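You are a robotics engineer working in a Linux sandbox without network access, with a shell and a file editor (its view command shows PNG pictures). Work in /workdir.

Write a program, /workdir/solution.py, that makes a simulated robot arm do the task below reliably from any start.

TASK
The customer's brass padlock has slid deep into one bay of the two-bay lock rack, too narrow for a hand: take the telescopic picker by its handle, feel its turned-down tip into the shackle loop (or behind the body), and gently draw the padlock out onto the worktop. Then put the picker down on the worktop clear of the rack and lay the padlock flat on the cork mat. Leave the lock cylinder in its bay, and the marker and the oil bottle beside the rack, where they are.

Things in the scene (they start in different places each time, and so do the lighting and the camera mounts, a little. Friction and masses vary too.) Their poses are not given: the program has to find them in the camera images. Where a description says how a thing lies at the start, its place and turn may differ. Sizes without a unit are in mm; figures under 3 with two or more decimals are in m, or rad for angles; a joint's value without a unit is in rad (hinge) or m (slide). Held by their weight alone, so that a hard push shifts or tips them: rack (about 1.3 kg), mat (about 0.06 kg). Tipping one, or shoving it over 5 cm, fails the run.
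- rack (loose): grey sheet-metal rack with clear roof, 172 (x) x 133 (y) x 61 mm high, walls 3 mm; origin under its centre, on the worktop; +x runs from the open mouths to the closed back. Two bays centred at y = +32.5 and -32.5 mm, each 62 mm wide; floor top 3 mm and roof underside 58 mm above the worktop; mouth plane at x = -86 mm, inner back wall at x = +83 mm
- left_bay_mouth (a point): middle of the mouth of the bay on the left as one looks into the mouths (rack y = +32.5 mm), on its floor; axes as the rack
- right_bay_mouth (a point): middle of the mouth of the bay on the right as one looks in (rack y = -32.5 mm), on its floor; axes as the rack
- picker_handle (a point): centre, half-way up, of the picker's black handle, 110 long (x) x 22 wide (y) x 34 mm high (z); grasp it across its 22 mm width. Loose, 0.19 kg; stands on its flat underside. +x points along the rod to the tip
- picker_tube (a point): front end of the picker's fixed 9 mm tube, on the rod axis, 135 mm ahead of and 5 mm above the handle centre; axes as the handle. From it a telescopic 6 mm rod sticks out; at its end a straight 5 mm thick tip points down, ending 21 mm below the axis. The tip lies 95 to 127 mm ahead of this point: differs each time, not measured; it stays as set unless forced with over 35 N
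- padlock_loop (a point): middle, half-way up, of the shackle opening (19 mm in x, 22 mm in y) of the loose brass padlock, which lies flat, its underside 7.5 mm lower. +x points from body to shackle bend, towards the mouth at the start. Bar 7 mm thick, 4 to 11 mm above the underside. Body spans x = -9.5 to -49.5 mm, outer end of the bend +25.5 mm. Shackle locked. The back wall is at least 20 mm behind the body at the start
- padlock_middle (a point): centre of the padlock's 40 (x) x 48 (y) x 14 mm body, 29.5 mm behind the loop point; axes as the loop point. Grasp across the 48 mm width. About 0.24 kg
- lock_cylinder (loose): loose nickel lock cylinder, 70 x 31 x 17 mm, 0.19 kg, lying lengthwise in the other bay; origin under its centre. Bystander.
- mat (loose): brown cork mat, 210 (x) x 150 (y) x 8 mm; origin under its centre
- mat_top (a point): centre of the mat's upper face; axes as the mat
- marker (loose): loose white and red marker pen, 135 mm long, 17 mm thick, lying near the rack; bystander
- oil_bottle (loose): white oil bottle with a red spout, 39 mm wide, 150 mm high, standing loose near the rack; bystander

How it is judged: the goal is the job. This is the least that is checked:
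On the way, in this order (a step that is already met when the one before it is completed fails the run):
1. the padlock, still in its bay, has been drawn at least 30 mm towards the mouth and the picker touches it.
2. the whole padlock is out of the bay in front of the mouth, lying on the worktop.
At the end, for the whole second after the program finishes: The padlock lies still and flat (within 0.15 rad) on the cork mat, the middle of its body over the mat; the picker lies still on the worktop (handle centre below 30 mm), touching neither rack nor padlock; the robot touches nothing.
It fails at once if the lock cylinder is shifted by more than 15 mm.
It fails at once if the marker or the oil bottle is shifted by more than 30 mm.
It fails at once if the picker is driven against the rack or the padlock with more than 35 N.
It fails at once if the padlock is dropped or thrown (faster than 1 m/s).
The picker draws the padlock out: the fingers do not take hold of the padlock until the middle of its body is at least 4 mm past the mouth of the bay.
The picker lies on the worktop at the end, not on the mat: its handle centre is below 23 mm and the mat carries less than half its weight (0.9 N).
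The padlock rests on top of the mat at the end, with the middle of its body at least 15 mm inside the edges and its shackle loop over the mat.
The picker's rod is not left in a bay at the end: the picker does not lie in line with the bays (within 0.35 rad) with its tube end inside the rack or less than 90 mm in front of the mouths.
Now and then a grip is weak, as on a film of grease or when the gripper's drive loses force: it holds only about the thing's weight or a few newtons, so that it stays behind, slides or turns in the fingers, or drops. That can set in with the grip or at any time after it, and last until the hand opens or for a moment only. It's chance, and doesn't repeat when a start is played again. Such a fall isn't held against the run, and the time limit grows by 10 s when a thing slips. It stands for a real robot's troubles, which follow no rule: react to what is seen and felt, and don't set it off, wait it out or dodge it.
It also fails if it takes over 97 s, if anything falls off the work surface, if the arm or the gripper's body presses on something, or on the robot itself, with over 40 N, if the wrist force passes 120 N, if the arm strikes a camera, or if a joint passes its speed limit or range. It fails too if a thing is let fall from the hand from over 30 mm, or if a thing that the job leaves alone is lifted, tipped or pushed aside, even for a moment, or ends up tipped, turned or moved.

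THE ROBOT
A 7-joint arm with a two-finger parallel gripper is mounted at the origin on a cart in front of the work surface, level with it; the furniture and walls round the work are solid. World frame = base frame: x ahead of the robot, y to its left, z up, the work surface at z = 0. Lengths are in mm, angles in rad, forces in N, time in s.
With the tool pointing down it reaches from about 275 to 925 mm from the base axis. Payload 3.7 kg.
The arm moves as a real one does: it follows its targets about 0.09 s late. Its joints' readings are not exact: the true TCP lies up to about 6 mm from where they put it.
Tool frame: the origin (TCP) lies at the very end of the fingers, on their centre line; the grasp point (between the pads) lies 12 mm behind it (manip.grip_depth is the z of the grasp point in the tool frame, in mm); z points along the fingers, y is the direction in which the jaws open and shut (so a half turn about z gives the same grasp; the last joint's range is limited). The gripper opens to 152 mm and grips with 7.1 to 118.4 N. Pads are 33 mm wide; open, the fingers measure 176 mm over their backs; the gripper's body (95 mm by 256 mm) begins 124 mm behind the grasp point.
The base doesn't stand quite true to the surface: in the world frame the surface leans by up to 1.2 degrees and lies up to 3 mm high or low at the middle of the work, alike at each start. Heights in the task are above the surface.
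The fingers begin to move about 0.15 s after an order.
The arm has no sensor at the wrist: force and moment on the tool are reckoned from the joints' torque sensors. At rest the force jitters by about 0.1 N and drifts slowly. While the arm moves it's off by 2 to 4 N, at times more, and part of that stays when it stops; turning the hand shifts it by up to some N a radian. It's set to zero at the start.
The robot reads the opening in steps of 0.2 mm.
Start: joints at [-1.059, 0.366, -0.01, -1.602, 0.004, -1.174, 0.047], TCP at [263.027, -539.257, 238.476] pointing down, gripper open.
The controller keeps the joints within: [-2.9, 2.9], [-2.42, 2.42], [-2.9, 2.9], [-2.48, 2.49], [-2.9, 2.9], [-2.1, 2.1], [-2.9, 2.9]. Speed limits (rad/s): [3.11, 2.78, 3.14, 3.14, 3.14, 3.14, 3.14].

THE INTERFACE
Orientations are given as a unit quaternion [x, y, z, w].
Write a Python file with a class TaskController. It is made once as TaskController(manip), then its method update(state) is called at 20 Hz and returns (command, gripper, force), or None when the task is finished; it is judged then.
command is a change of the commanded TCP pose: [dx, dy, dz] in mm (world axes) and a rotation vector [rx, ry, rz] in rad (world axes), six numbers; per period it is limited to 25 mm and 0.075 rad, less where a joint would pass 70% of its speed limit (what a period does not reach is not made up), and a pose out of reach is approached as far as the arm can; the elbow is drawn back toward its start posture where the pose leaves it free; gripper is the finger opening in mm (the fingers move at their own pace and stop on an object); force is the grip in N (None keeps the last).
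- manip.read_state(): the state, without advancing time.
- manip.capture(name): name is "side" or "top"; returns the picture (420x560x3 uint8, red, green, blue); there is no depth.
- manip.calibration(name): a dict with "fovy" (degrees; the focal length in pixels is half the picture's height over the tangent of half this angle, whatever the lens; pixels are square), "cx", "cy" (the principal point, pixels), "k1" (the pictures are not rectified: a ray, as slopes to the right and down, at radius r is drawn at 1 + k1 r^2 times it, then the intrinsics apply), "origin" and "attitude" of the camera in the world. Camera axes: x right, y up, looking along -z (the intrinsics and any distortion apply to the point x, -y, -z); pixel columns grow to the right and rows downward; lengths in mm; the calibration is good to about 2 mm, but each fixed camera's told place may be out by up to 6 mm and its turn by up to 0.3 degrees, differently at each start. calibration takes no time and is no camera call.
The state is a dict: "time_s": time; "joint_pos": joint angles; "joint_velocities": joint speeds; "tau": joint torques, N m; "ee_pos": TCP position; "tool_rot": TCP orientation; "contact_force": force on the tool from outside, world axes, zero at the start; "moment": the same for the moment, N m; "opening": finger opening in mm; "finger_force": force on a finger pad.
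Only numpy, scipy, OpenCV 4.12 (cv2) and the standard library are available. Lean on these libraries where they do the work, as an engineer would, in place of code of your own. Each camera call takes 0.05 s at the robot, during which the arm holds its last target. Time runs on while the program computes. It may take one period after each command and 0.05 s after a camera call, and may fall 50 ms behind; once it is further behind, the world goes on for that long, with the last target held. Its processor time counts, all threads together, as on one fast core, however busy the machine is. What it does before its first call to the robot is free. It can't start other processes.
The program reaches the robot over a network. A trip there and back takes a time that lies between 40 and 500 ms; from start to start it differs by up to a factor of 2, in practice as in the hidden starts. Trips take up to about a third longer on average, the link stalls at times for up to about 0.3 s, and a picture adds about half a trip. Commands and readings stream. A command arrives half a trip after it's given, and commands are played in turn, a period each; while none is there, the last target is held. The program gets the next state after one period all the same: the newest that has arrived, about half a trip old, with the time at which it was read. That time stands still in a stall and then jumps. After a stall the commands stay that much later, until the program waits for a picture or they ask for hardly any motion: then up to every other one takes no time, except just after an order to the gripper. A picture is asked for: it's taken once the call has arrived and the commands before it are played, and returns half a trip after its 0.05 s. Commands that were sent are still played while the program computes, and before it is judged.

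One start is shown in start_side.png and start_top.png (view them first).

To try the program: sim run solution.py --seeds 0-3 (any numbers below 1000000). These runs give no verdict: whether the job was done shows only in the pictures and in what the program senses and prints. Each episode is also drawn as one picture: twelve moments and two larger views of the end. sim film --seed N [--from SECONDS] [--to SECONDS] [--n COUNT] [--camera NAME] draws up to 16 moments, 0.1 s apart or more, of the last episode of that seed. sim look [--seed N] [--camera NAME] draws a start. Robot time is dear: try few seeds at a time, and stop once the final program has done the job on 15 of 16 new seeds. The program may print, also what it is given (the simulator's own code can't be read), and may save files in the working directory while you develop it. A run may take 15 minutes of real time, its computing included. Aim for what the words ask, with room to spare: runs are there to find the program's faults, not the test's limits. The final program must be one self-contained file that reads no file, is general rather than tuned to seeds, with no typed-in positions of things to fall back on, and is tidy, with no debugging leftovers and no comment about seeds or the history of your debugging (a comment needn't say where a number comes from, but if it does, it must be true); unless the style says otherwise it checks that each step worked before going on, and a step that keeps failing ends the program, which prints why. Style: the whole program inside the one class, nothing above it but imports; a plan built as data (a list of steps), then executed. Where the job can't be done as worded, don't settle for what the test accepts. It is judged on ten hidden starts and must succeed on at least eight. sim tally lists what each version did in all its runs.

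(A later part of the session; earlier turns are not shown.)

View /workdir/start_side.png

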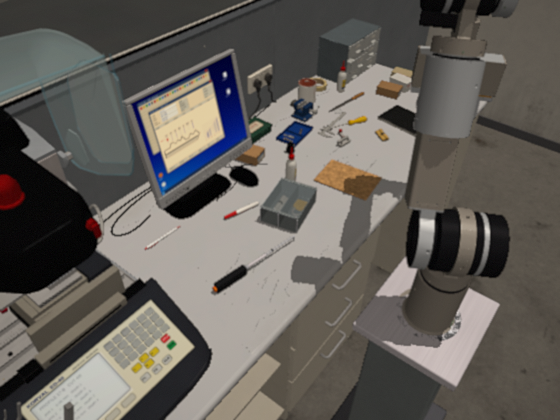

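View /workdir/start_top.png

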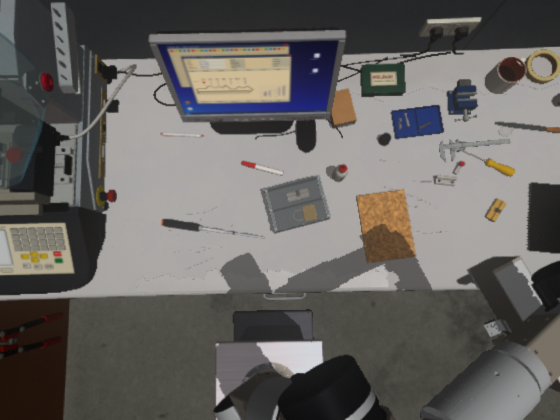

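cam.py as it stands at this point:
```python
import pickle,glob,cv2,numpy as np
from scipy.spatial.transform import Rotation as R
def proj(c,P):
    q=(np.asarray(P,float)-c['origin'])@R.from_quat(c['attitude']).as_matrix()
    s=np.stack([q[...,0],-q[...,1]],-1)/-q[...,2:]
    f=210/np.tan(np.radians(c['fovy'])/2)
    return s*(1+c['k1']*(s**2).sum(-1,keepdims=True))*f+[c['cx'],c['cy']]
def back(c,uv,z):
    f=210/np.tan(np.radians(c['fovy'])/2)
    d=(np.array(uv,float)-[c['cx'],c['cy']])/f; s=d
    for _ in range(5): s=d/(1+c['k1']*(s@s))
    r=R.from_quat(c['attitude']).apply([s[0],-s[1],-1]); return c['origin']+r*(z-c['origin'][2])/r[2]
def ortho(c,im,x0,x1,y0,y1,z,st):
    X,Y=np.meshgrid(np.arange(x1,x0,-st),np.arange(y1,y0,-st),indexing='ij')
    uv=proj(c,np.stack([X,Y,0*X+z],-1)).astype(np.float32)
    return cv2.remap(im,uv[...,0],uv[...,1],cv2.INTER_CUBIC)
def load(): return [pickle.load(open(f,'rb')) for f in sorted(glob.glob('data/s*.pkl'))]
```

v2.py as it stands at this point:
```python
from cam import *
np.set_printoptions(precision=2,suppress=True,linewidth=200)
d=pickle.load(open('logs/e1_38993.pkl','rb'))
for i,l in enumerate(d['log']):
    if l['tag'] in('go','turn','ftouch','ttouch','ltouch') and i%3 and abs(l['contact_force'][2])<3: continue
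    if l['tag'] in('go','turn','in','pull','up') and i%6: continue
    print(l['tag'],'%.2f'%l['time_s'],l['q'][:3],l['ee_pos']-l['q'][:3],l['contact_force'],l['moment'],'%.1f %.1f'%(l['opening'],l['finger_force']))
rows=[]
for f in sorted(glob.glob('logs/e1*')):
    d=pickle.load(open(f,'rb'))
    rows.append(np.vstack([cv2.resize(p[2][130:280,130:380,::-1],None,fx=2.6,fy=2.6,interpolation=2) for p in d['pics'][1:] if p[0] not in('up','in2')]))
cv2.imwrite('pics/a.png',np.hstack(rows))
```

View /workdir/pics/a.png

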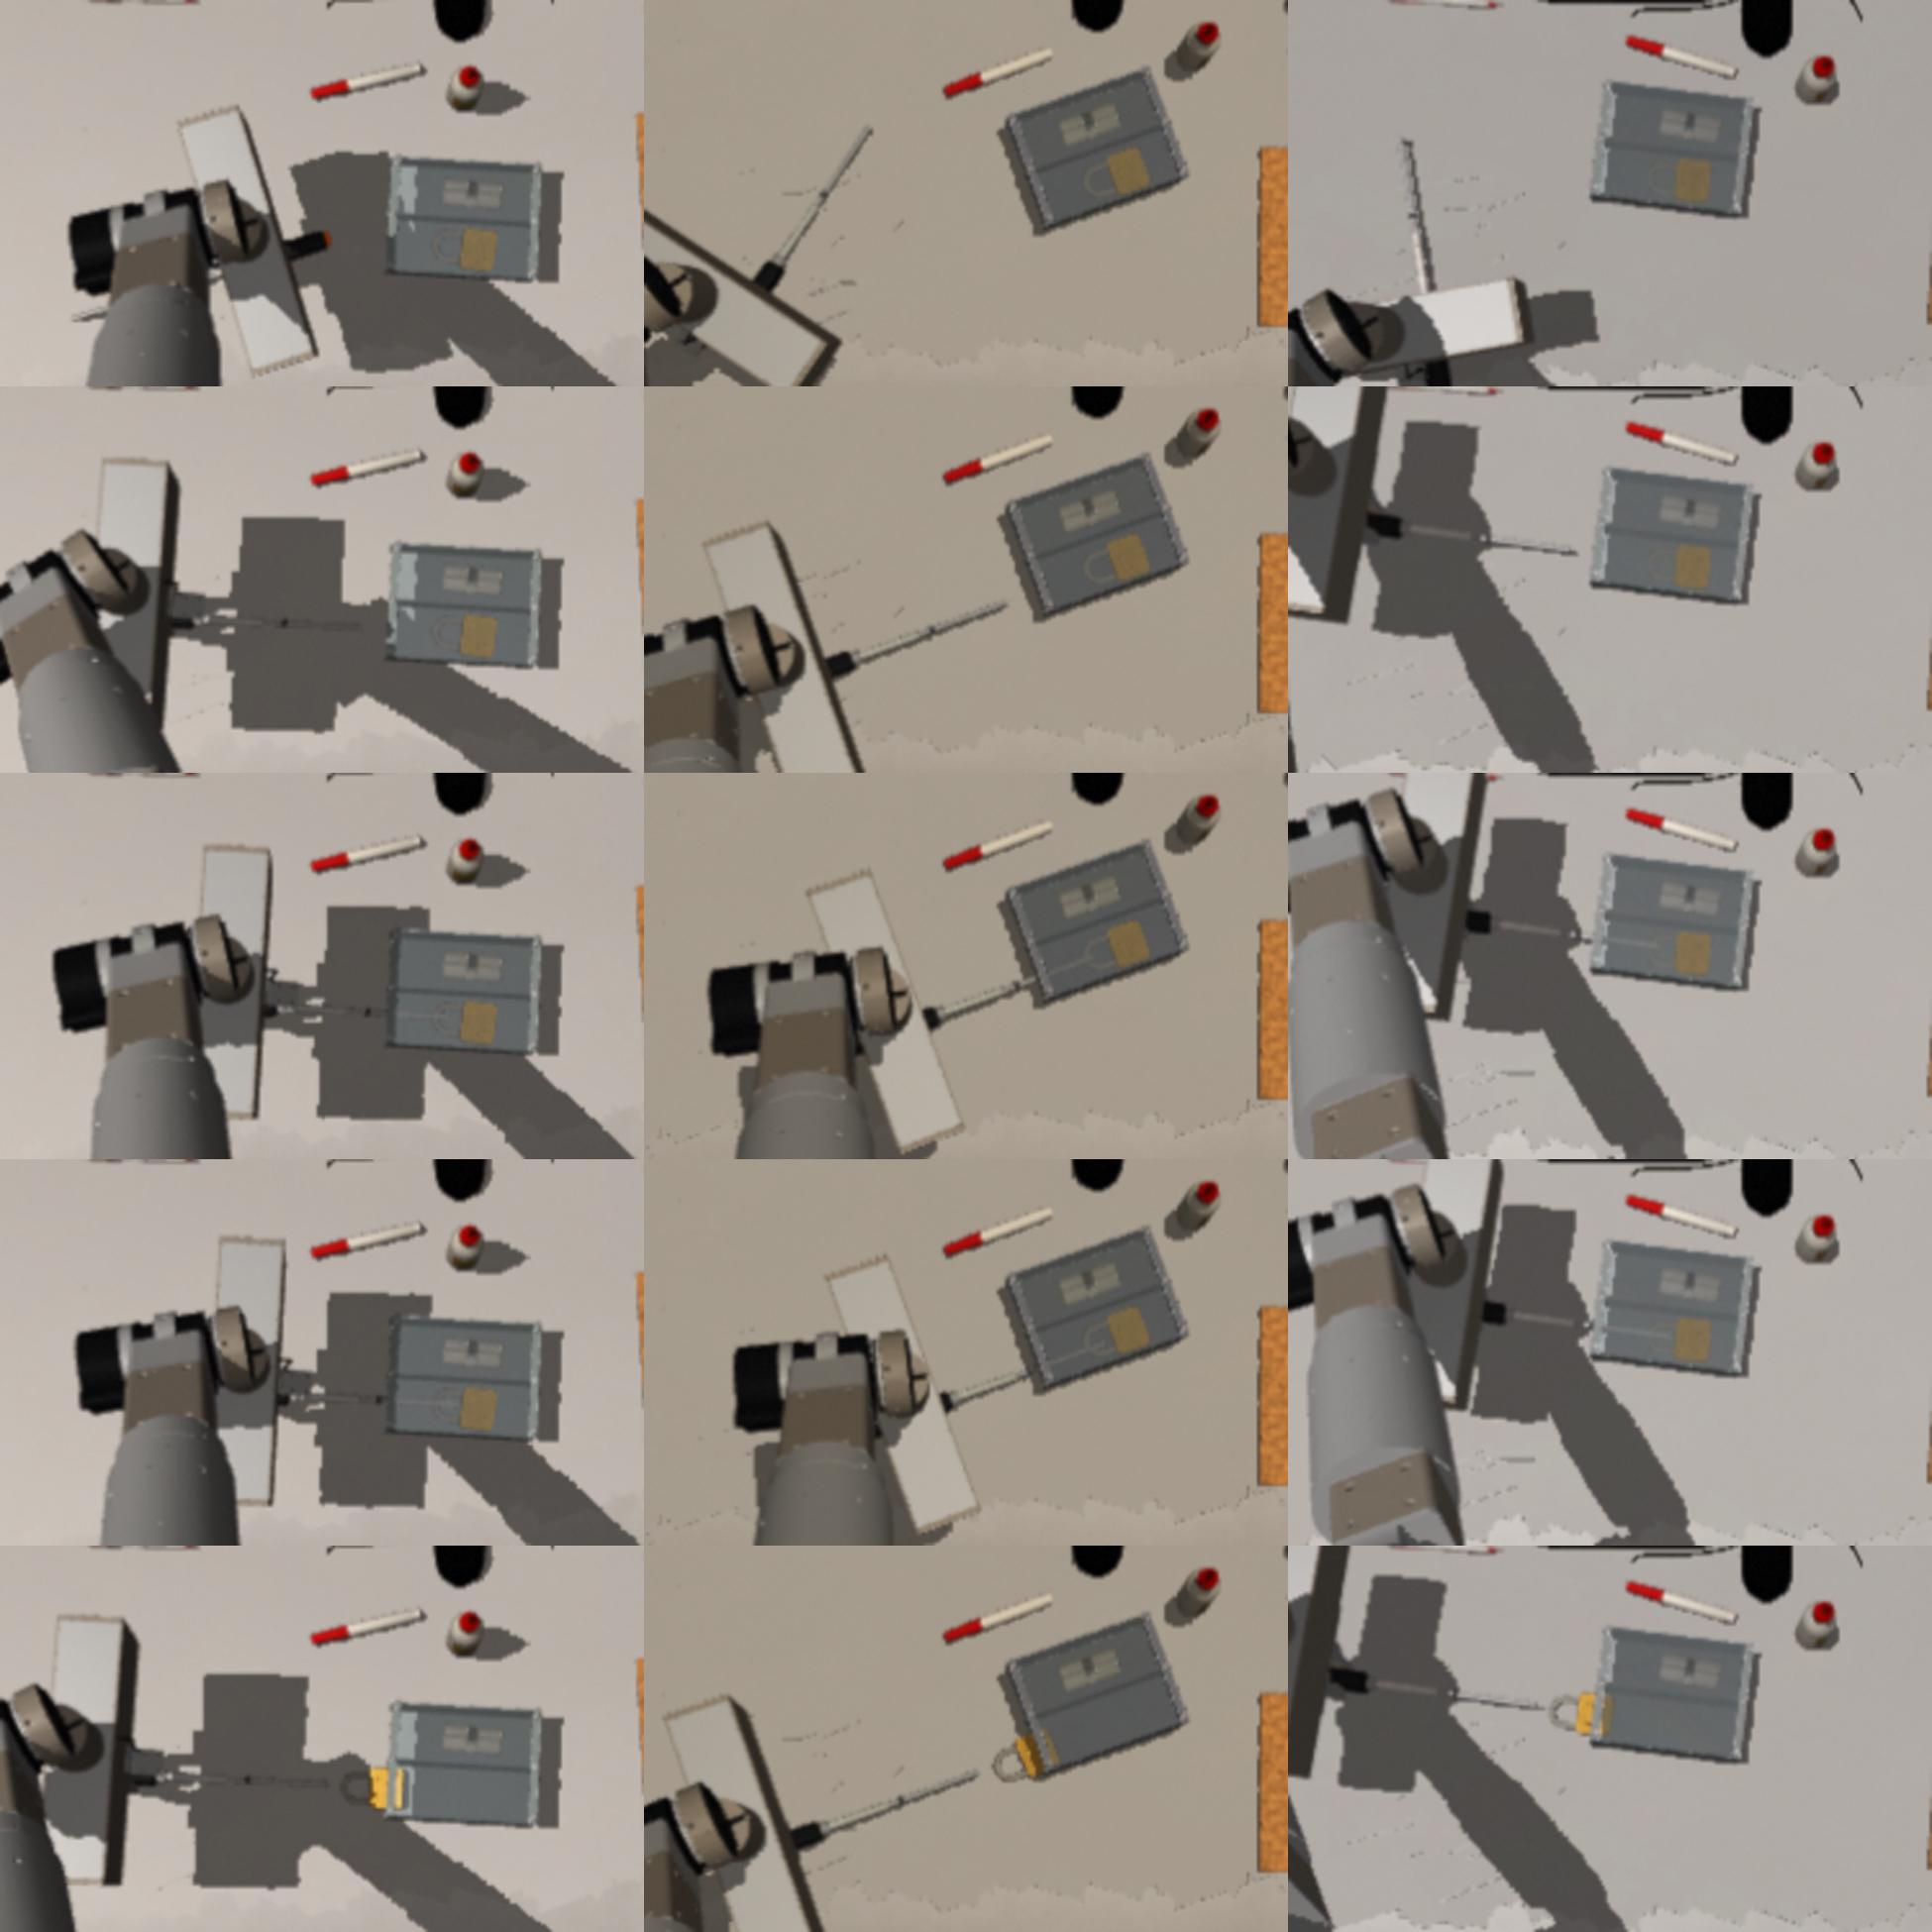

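```bash
cd /workdir; cat > v2.py <<'E'
from cam import *
np.set_printoptions(precision=2,suppress=True,linewidth=200)
for f in sorted(glob.glob('logs/e1*')):
    d=pickle.load(open(f,'rb')); L=d['log']
    F=np.array([l['contact_force'] for l in L]); M=np.array([l['moment'] for l in L]); tag=np.array([l['tag'] for l in L])
    k=np.isin(tag,['go'])
    print(f,'lever',np.polyfit(F[k,1],M[k,0],1)*1000,np.polyfit(F[k,0],M[k,1],1)*1000)
    Rm=R.from_quat([l['tool_rot'] for l in L]).as_matrix()
    W=M+np.cross(Rm[:,:,2]*.168,F); w=np.einsum('ij,ij->i',W,Rm[:,:,1])
    for t in dict.fromkeys(tag): print(t,np.array([w[tag==t].mean(),w[tag==t].std(),w[tag==t].min(),w[tag==t].max()]),end='; ')
    print()
    for t in (['ttouch','up'],['ltouch']):
        i=np.where(np.isin(tag,t))[0][20::2]; print(' '.join('%.1f:%.2f'%(L[j]['ee_pos'][2],w[j]) for j in i))
    i=np.where(tag=='pull')[0][::3]; print('pull',' '.join('%.0f:%.2f'%(L[j]['ee_pos'][1],w[j]) for j in i))
    print(L[-1]['joint_pos'])
E
python3 v2.py; mkdir -p looks; time (for s in $(seq 100 147); do sim look --seed $s --camera top >/dev/null; mv pics/look_$s*.png looks/; done); ls looks | head -3; python3 -c "
import cv2,glob;print(cv2.imread(glob.glob('looks/*')[0]).shape)"
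```

```text
logs/e1_37602.pkl lever [ 2.75 57.84] [37.64 15.37]
go [ 0.09  0.12 -0.18  0.45]; ftouch [-0.1   0.35 -1.23  0.23]; grasp [0.16 0.05 0.06 0.32]; lift [0.18 0.04 0.09 0.28]; turn [ 0.07  0.1  -0.18  0.34]; pitch [ 0.22  0.22 -0.16  0.61]; ttouch [-0.35  0.47 -1.62  0.15]; up [-0.05  0.13 -0.42  0.06]; in [ 0.    0.15 -0.43  0.59]; in2 [ 0.02  0.21 -0.35  0.52]; ltouch [-0.19  0.31 -0.8   0.16]; pull [-0.38  0.41 -1.94  0.08]; 
25.2:0.15 24.6:0.10 24.0:0.12 23.4:0.07 22.8:0.04 22.2:0.04 21.6:0.03 21.0:0.03 20.4:-0.07 19.8:-0.21 19.3:-0.31 18.7:-0.29 18.2:-0.39 17.6:-0.51 17.5:-0.65 17.5:-0.70 17.5:-0.74 17.5:-0.78 17.4:-0.89 17.4:-1.06 17.7:-1.39 18.1:-1.60 18.6:-1.18 19.0:-0.97 19.3:-0.85 19.7:-0.42 20.1:-0.13 20.4:-0.05 22.1:-0.01 29.5:0.03 38.2:0.01 41.5:0.06 41.5:-0.01
40.9:-0.06 40.8:-0.06 39.8:-0.02 38.1:-0.07 36.9:0.01 36.1:-0.05 35.5:-0.01 35.2:-0.07 35.2:-0.07 33.7:-0.04 33.7:-0.01 33.7:-0.06 32.9:0.01 32.2:-0.05 31.6:0.15 30.7:0.02 30.1:0.05 29.7:0.06 29.1:0.08 28.5:0.09 27.9:0.10 27.3:0.06 26.7:0.07 26.1:0.08 25.5:-0.00 25.1:-0.07 24.4:-0.27 23.8:-0.34 23.2:-0.47 22.7:-0.51 22.1:-0.66 21.5:-0.73 21.3:-0.79 21.3:-0.77 21.4:-0.76 21.4:-0.73 21.4:-0.74 21.4:-0.72 21.4:-0.65 21.4:-0.72 21.5:-0.71
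pull 119:-0.64 119:-0.68 119:-0.69 119:-0.69 119:-1.55 119:-1.80 120:-1.75 125:-0.40 129:0.00 133:-0.06 137:-0.35 143:-0.24 149:-0.31 155:-0.46 161:-0.37 167:-0.36 174:-0.28 182:-0.26 190:-0.19 197:-0.22 203:-0.38 203:-0.38 213:-0.17 218:-0.32 225:-0.35 233:-0.27 239:-0.28 245:-0.04 251:-0.29 256:0.08 261:0.00 265:-0.10 268:-0.26 270:-0.19 272:-0.18 273:-0.09 273:-0.15
[ 0.54  0.56 -0.04 -1.88  0.1  -0.68 -1.06]
logs/e1_38970.pkl lever [ 54.01 -15.97] [-53.43  15.4 ]
go [ 0.02  0.13 -0.32  0.3 ]; ftouch [-0.25  0.6  -1.82  0.29]; grasp [ 0.05  0.11 -0.46  0.22]; lift [-0.1   0.17 -0.31  0.23]; turn [-0.27  0.13 -0.55 -0.03]; pitch [-0.13  0.17 -0.55  0.12]; ttouch [ 0.67  0.77 -0.17  2.13]; up [ 0.05  0.16 -0.12  0.54]; in [-0.13  0.09 -0.37  0.07]; in2 [-0.01  0.19 -0.37  0.43]; ltouch [ 0.25  0.43 -0.21  1.81]; pull [ 0.23  0.24 -0.05  1.89]; 
23.5:0.24 23.2:0.27 22.8:0.29 22.5:0.30 22.3:0.25 22.0:0.31 20.9:0.27 19.4:0.16 18.3:0.16 17.4:0.23 16.8:0.20 16.1:0.18 15.5:0.15 15.0:0.20 14.3:0.25 13.7:0.43 13.2:0.64 12.6:0.91 12.1:1.74 11.9:1.60 11.8:1.77 11.7:1.93 11.6:2.05 11.5:2.03 11.4:2.09 11.4:2.01 11.3:1.89 11.3:1.70 11.4:1.62 12.6:1.30 13.8:0.54 15.2:0.06 16.1:0.00 18.7:0.20 25.1:0.08 32.7:-0.03 35.6:-0.12 35.8:-0.09
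34.3:0.12 33.3:0.26 32.7:0.21 31.9:0.14 31.0:0.12 30.4:-0.01 29.7:-0.06 29.2:-0.07 28.5:-0.19 27.9:-0.12 27.3:-0.14 26.7:-0.07 26.1:-0.03 25.5:0.01 25.0:0.03 24.4:0.06 23.7:0.00 23.2:0.09 22.6:0.02 22.0:-0.09 21.4:-0.12 20.8:-0.21 20.2:-0.17 19.6:-0.07 19.0:-0.01 18.4:0.27 17.8:0.45 17.4:0.57 17.0:0.67 17.0:0.71 17.0:0.78 17.0:0.80 17.0:0.87 17.0:0.89 17.0:0.87 17.0:0.85 17.0:0.87 17.0:0.97 17.0:1.70
pull 94:1.89 94:-0.04 94:-0.04 95:-0.04 95:-0.05 95:-0.01 96:0.01 100:0.10 103:0.22 107:0.41 111:0.44 116:0.46 121:0.44 127:0.36 133:0.38 139:0.40 146:0.28 153:0.28 160:0.45 166:0.23 174:0.32 182:0.22 188:0.38 195:0.27 201:0.28 207:0.29 213:0.24 219:0.16 224:0.39 229:0.35 233:0.18 237:0.07 240:0.10 242:0.08 243:0.06 243:-0.02 243:0.03 243:0.04
[ 0.6   0.47 -0.07 -2.08  0.15 -0.58  1.66]
logs/e1_38993.pkl lever [163.21   1.85] [-167.67   27.04]
go [-1.04  0.75 -2.35  0.04]; ftouch [-2.42  1.21 -5.8  -1.48]; grasp [-2.    0.18 -2.35 -1.73]; lift [-1.82  0.12 -2.1  -1.65]; turn [-1.04  0.87 -2.31  0.34]; pitch [ 0.33  0.23 -0.12  0.77]; ttouch [ 0.49  0.41 -0.1   1.37]; up [ 0.23  0.19 -0.04  0.53]; in [ 0.22  0.25 -0.3   0.62]; in2 [ 0.16  0.18 -0.22  0.44]; ltouch [0.43 0.41 0.   1.2 ]; pull [0.85 0.33 0.29 2.32]; 
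23.1:0.26 22.6:0.29 21.9:0.18 21.5:0.04 20.8:0.05 20.3:0.20 19.6:0.15 19.0:0.07 18.4:-0.06 17.8:0.09 17.2:0.14 16.6:0.31 16.0:0.33 15.4:0.21 14.8:0.13 14.2:0.27 13.7:0.34 13.1:0.38 12.6:0.53 12.1:0.58 11.5:0.59 11.1:0.73 10.6:0.89 10.2:1.15 9.8:1.05 9.7:1.11 10.2:1.23 10.4:1.17 10.5:1.32 10.5:1.37 10.5:1.37 11.7:0.80 11.9:0.71 12.6:0.62 13.4:0.38 14.0:0.02 14.7:-0.03 15.3:0.51 18.7:0.25 25.5:0.01 31.1:0.27
33.5:0.05 33.4:0.13 33.0:0.22 32.9:0.31 32.8:0.35 32.8:0.31 32.0:0.42 30.1:0.15 28.5:0.29 27.4:0.15 26.7:0.04 26.0:0.11 25.4:0.15 24.8:0.12 24.7:0.14 23.6:0.14 23.0:0.18 22.4:0.27 21.8:0.21 21.2:0.11 20.6:0.15 20.0:0.24 19.4:0.41 18.8:0.32 18.2:0.30 17.7:0.42 17.1:0.51 16.6:0.60 16.1:0.77 15.5:0.91 15.0:1.03 15.0:1.03 14.5:1.14 14.5:1.17 14.5:1.15 14.5:1.17 14.5:1.15 14.5:1.17 14.5:1.19 14.5:1.17 14.5:1.15
pull 216:1.18 216:1.14 216:1.16 216:1.15 216:1.17 216:1.19 216:0.99 217:2.32 223:1.34 231:0.29 237:0.76 242:0.77 247:0.44 254:0.72 260:0.78 267:0.98 274:0.63 281:0.93 289:0.65 296:0.67 303:0.40 310:0.94 318:0.66 325:0.62 332:0.67 338:0.71 345:0.79 350:1.13 355:1.08 360:0.73 365:0.83 368:0.68 371:0.41 373:0.82 374:0.64 375:0.70 375:0.63 375:0.66
[ 0.53  0.75  0.05 -1.49  0.01 -0.86  2.26]
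mv: cannot stat 'pics/look_100*.png': No such file or directory
mv: cannot stat 'pics/look_101*.png': No such file or directory
mv: cannot stat 'pics/look_102*.png': No such file or directory
mv: cannot stat 'pics/look_103*.png': No such file or directory
mv: cannot stat 'pics/look_104*.png': No such file or directory
mv: cannot stat 'pics/look_105*.png': No such file or directory
mv: cannot stat 'pics/look_106*.png': No such file or directory
mv: cannot stat 'pics/look_107*.png': No such file or directory
mv: cannot stat 'pics/look_108*.png': No such file or directory
mv: cannot stat 'pics/look_109*.png': No such file or directory
mv: cannot stat 'pics/look_110*.png': No such file or directory
mv: cannot stat 'pics/look_111*.png': No such file or directory
mv: cannot stat 'pics/look_112*.png': No such file or directory
mv: cannot stat 'pics/look_113*.png': No such file or directory
mv: cannot stat 'pics/look_114*.png': No such file or directory
mv: cannot stat 'pics/look_115*.png': No such file or directory
mv: cannot stat 'pics/look_116*.png': No such file or directory
mv: cannot stat 'pics/look_117*.png': No such file or directory
mv: cannot stat 'pics/look_118*.png': No such file or directory
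mv: cannot stat 'pics/look_119*.png': No such file or directory
mv: cannot stat 'pics/look_120*.png': No such file or directory
mv: cannot stat 'pics/look_121*.png': No such file or directory
mv: cannot stat 'pics/look_122*.png': No such file or directory
mv: cannot stat 'pics/look_123*.png': No such file or directory
mv: cannot stat 'pics/look_124*.png': No such file or directory
mv: cannot stat 'pics/look_125*.png': No such file or directory
mv: cannot stat 'pics/look_126*.png': No such file or directory
mv: cannot stat 'pics/look_127*.png': No such file or directory
mv: cannot stat 'pics/look_128*.png': No such file or directory
mv: cannot stat 'pics/look_129*.png': No such file or directory
mv: cannot stat 'pics/look_130*.png': No such file or directory
mv: cannot stat 'pics/look_131*.png': No such file or directory
mv: cannot stat 'pics/look_132*.png': No such file or directory
mv: cannot stat 'pics/look_133*.png': No such file or directory
mv: cannot stat 'pics/look_134*.png': No such file or directory
mv: cannot stat 'pics/look_135*.png': No such file or directory
mv: cannot stat 'pics/look_136*.png': No such file or directory
mv: cannot stat 'pics/look_137*.png': No such file or directory
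mv: cannot stat 'pics/look_138*.png': No such file or directory
mv: cannot stat 'pics/look_139*.png': No such file or directory
mv: cannot stat 'pics/look_140*.png': No such file or directory
mv: cannot stat 'pics/look_141*.png': No such file or directory
mv: cannot stat 'pics/look_142*.png': No such file or directory
mv: cannot stat 'pics/look_143*.png': No such file or directory
mv: cannot stat 'pics/look_144*.png': No such file or directory
mv: cannot stat 'pics/look_145*.png': No such file or directory
mv: cannot stat 'pics/look_146*.png': No such file or directory
mv: cannot stat 'pics/look_147*.png': No such file or directory

real	4m13.464s
user	0m1.936s
sys	0m0.982s
Traceback (most recent call last):
  File "<string>", line 2, in <module>
    import cv2,glob;print(cv2.imread(glob.glob('looks/*')[0]).shape)
                                     ~~~~~~~~~~~~~~~~~~~~^^^
IndexError: list index out of range
```

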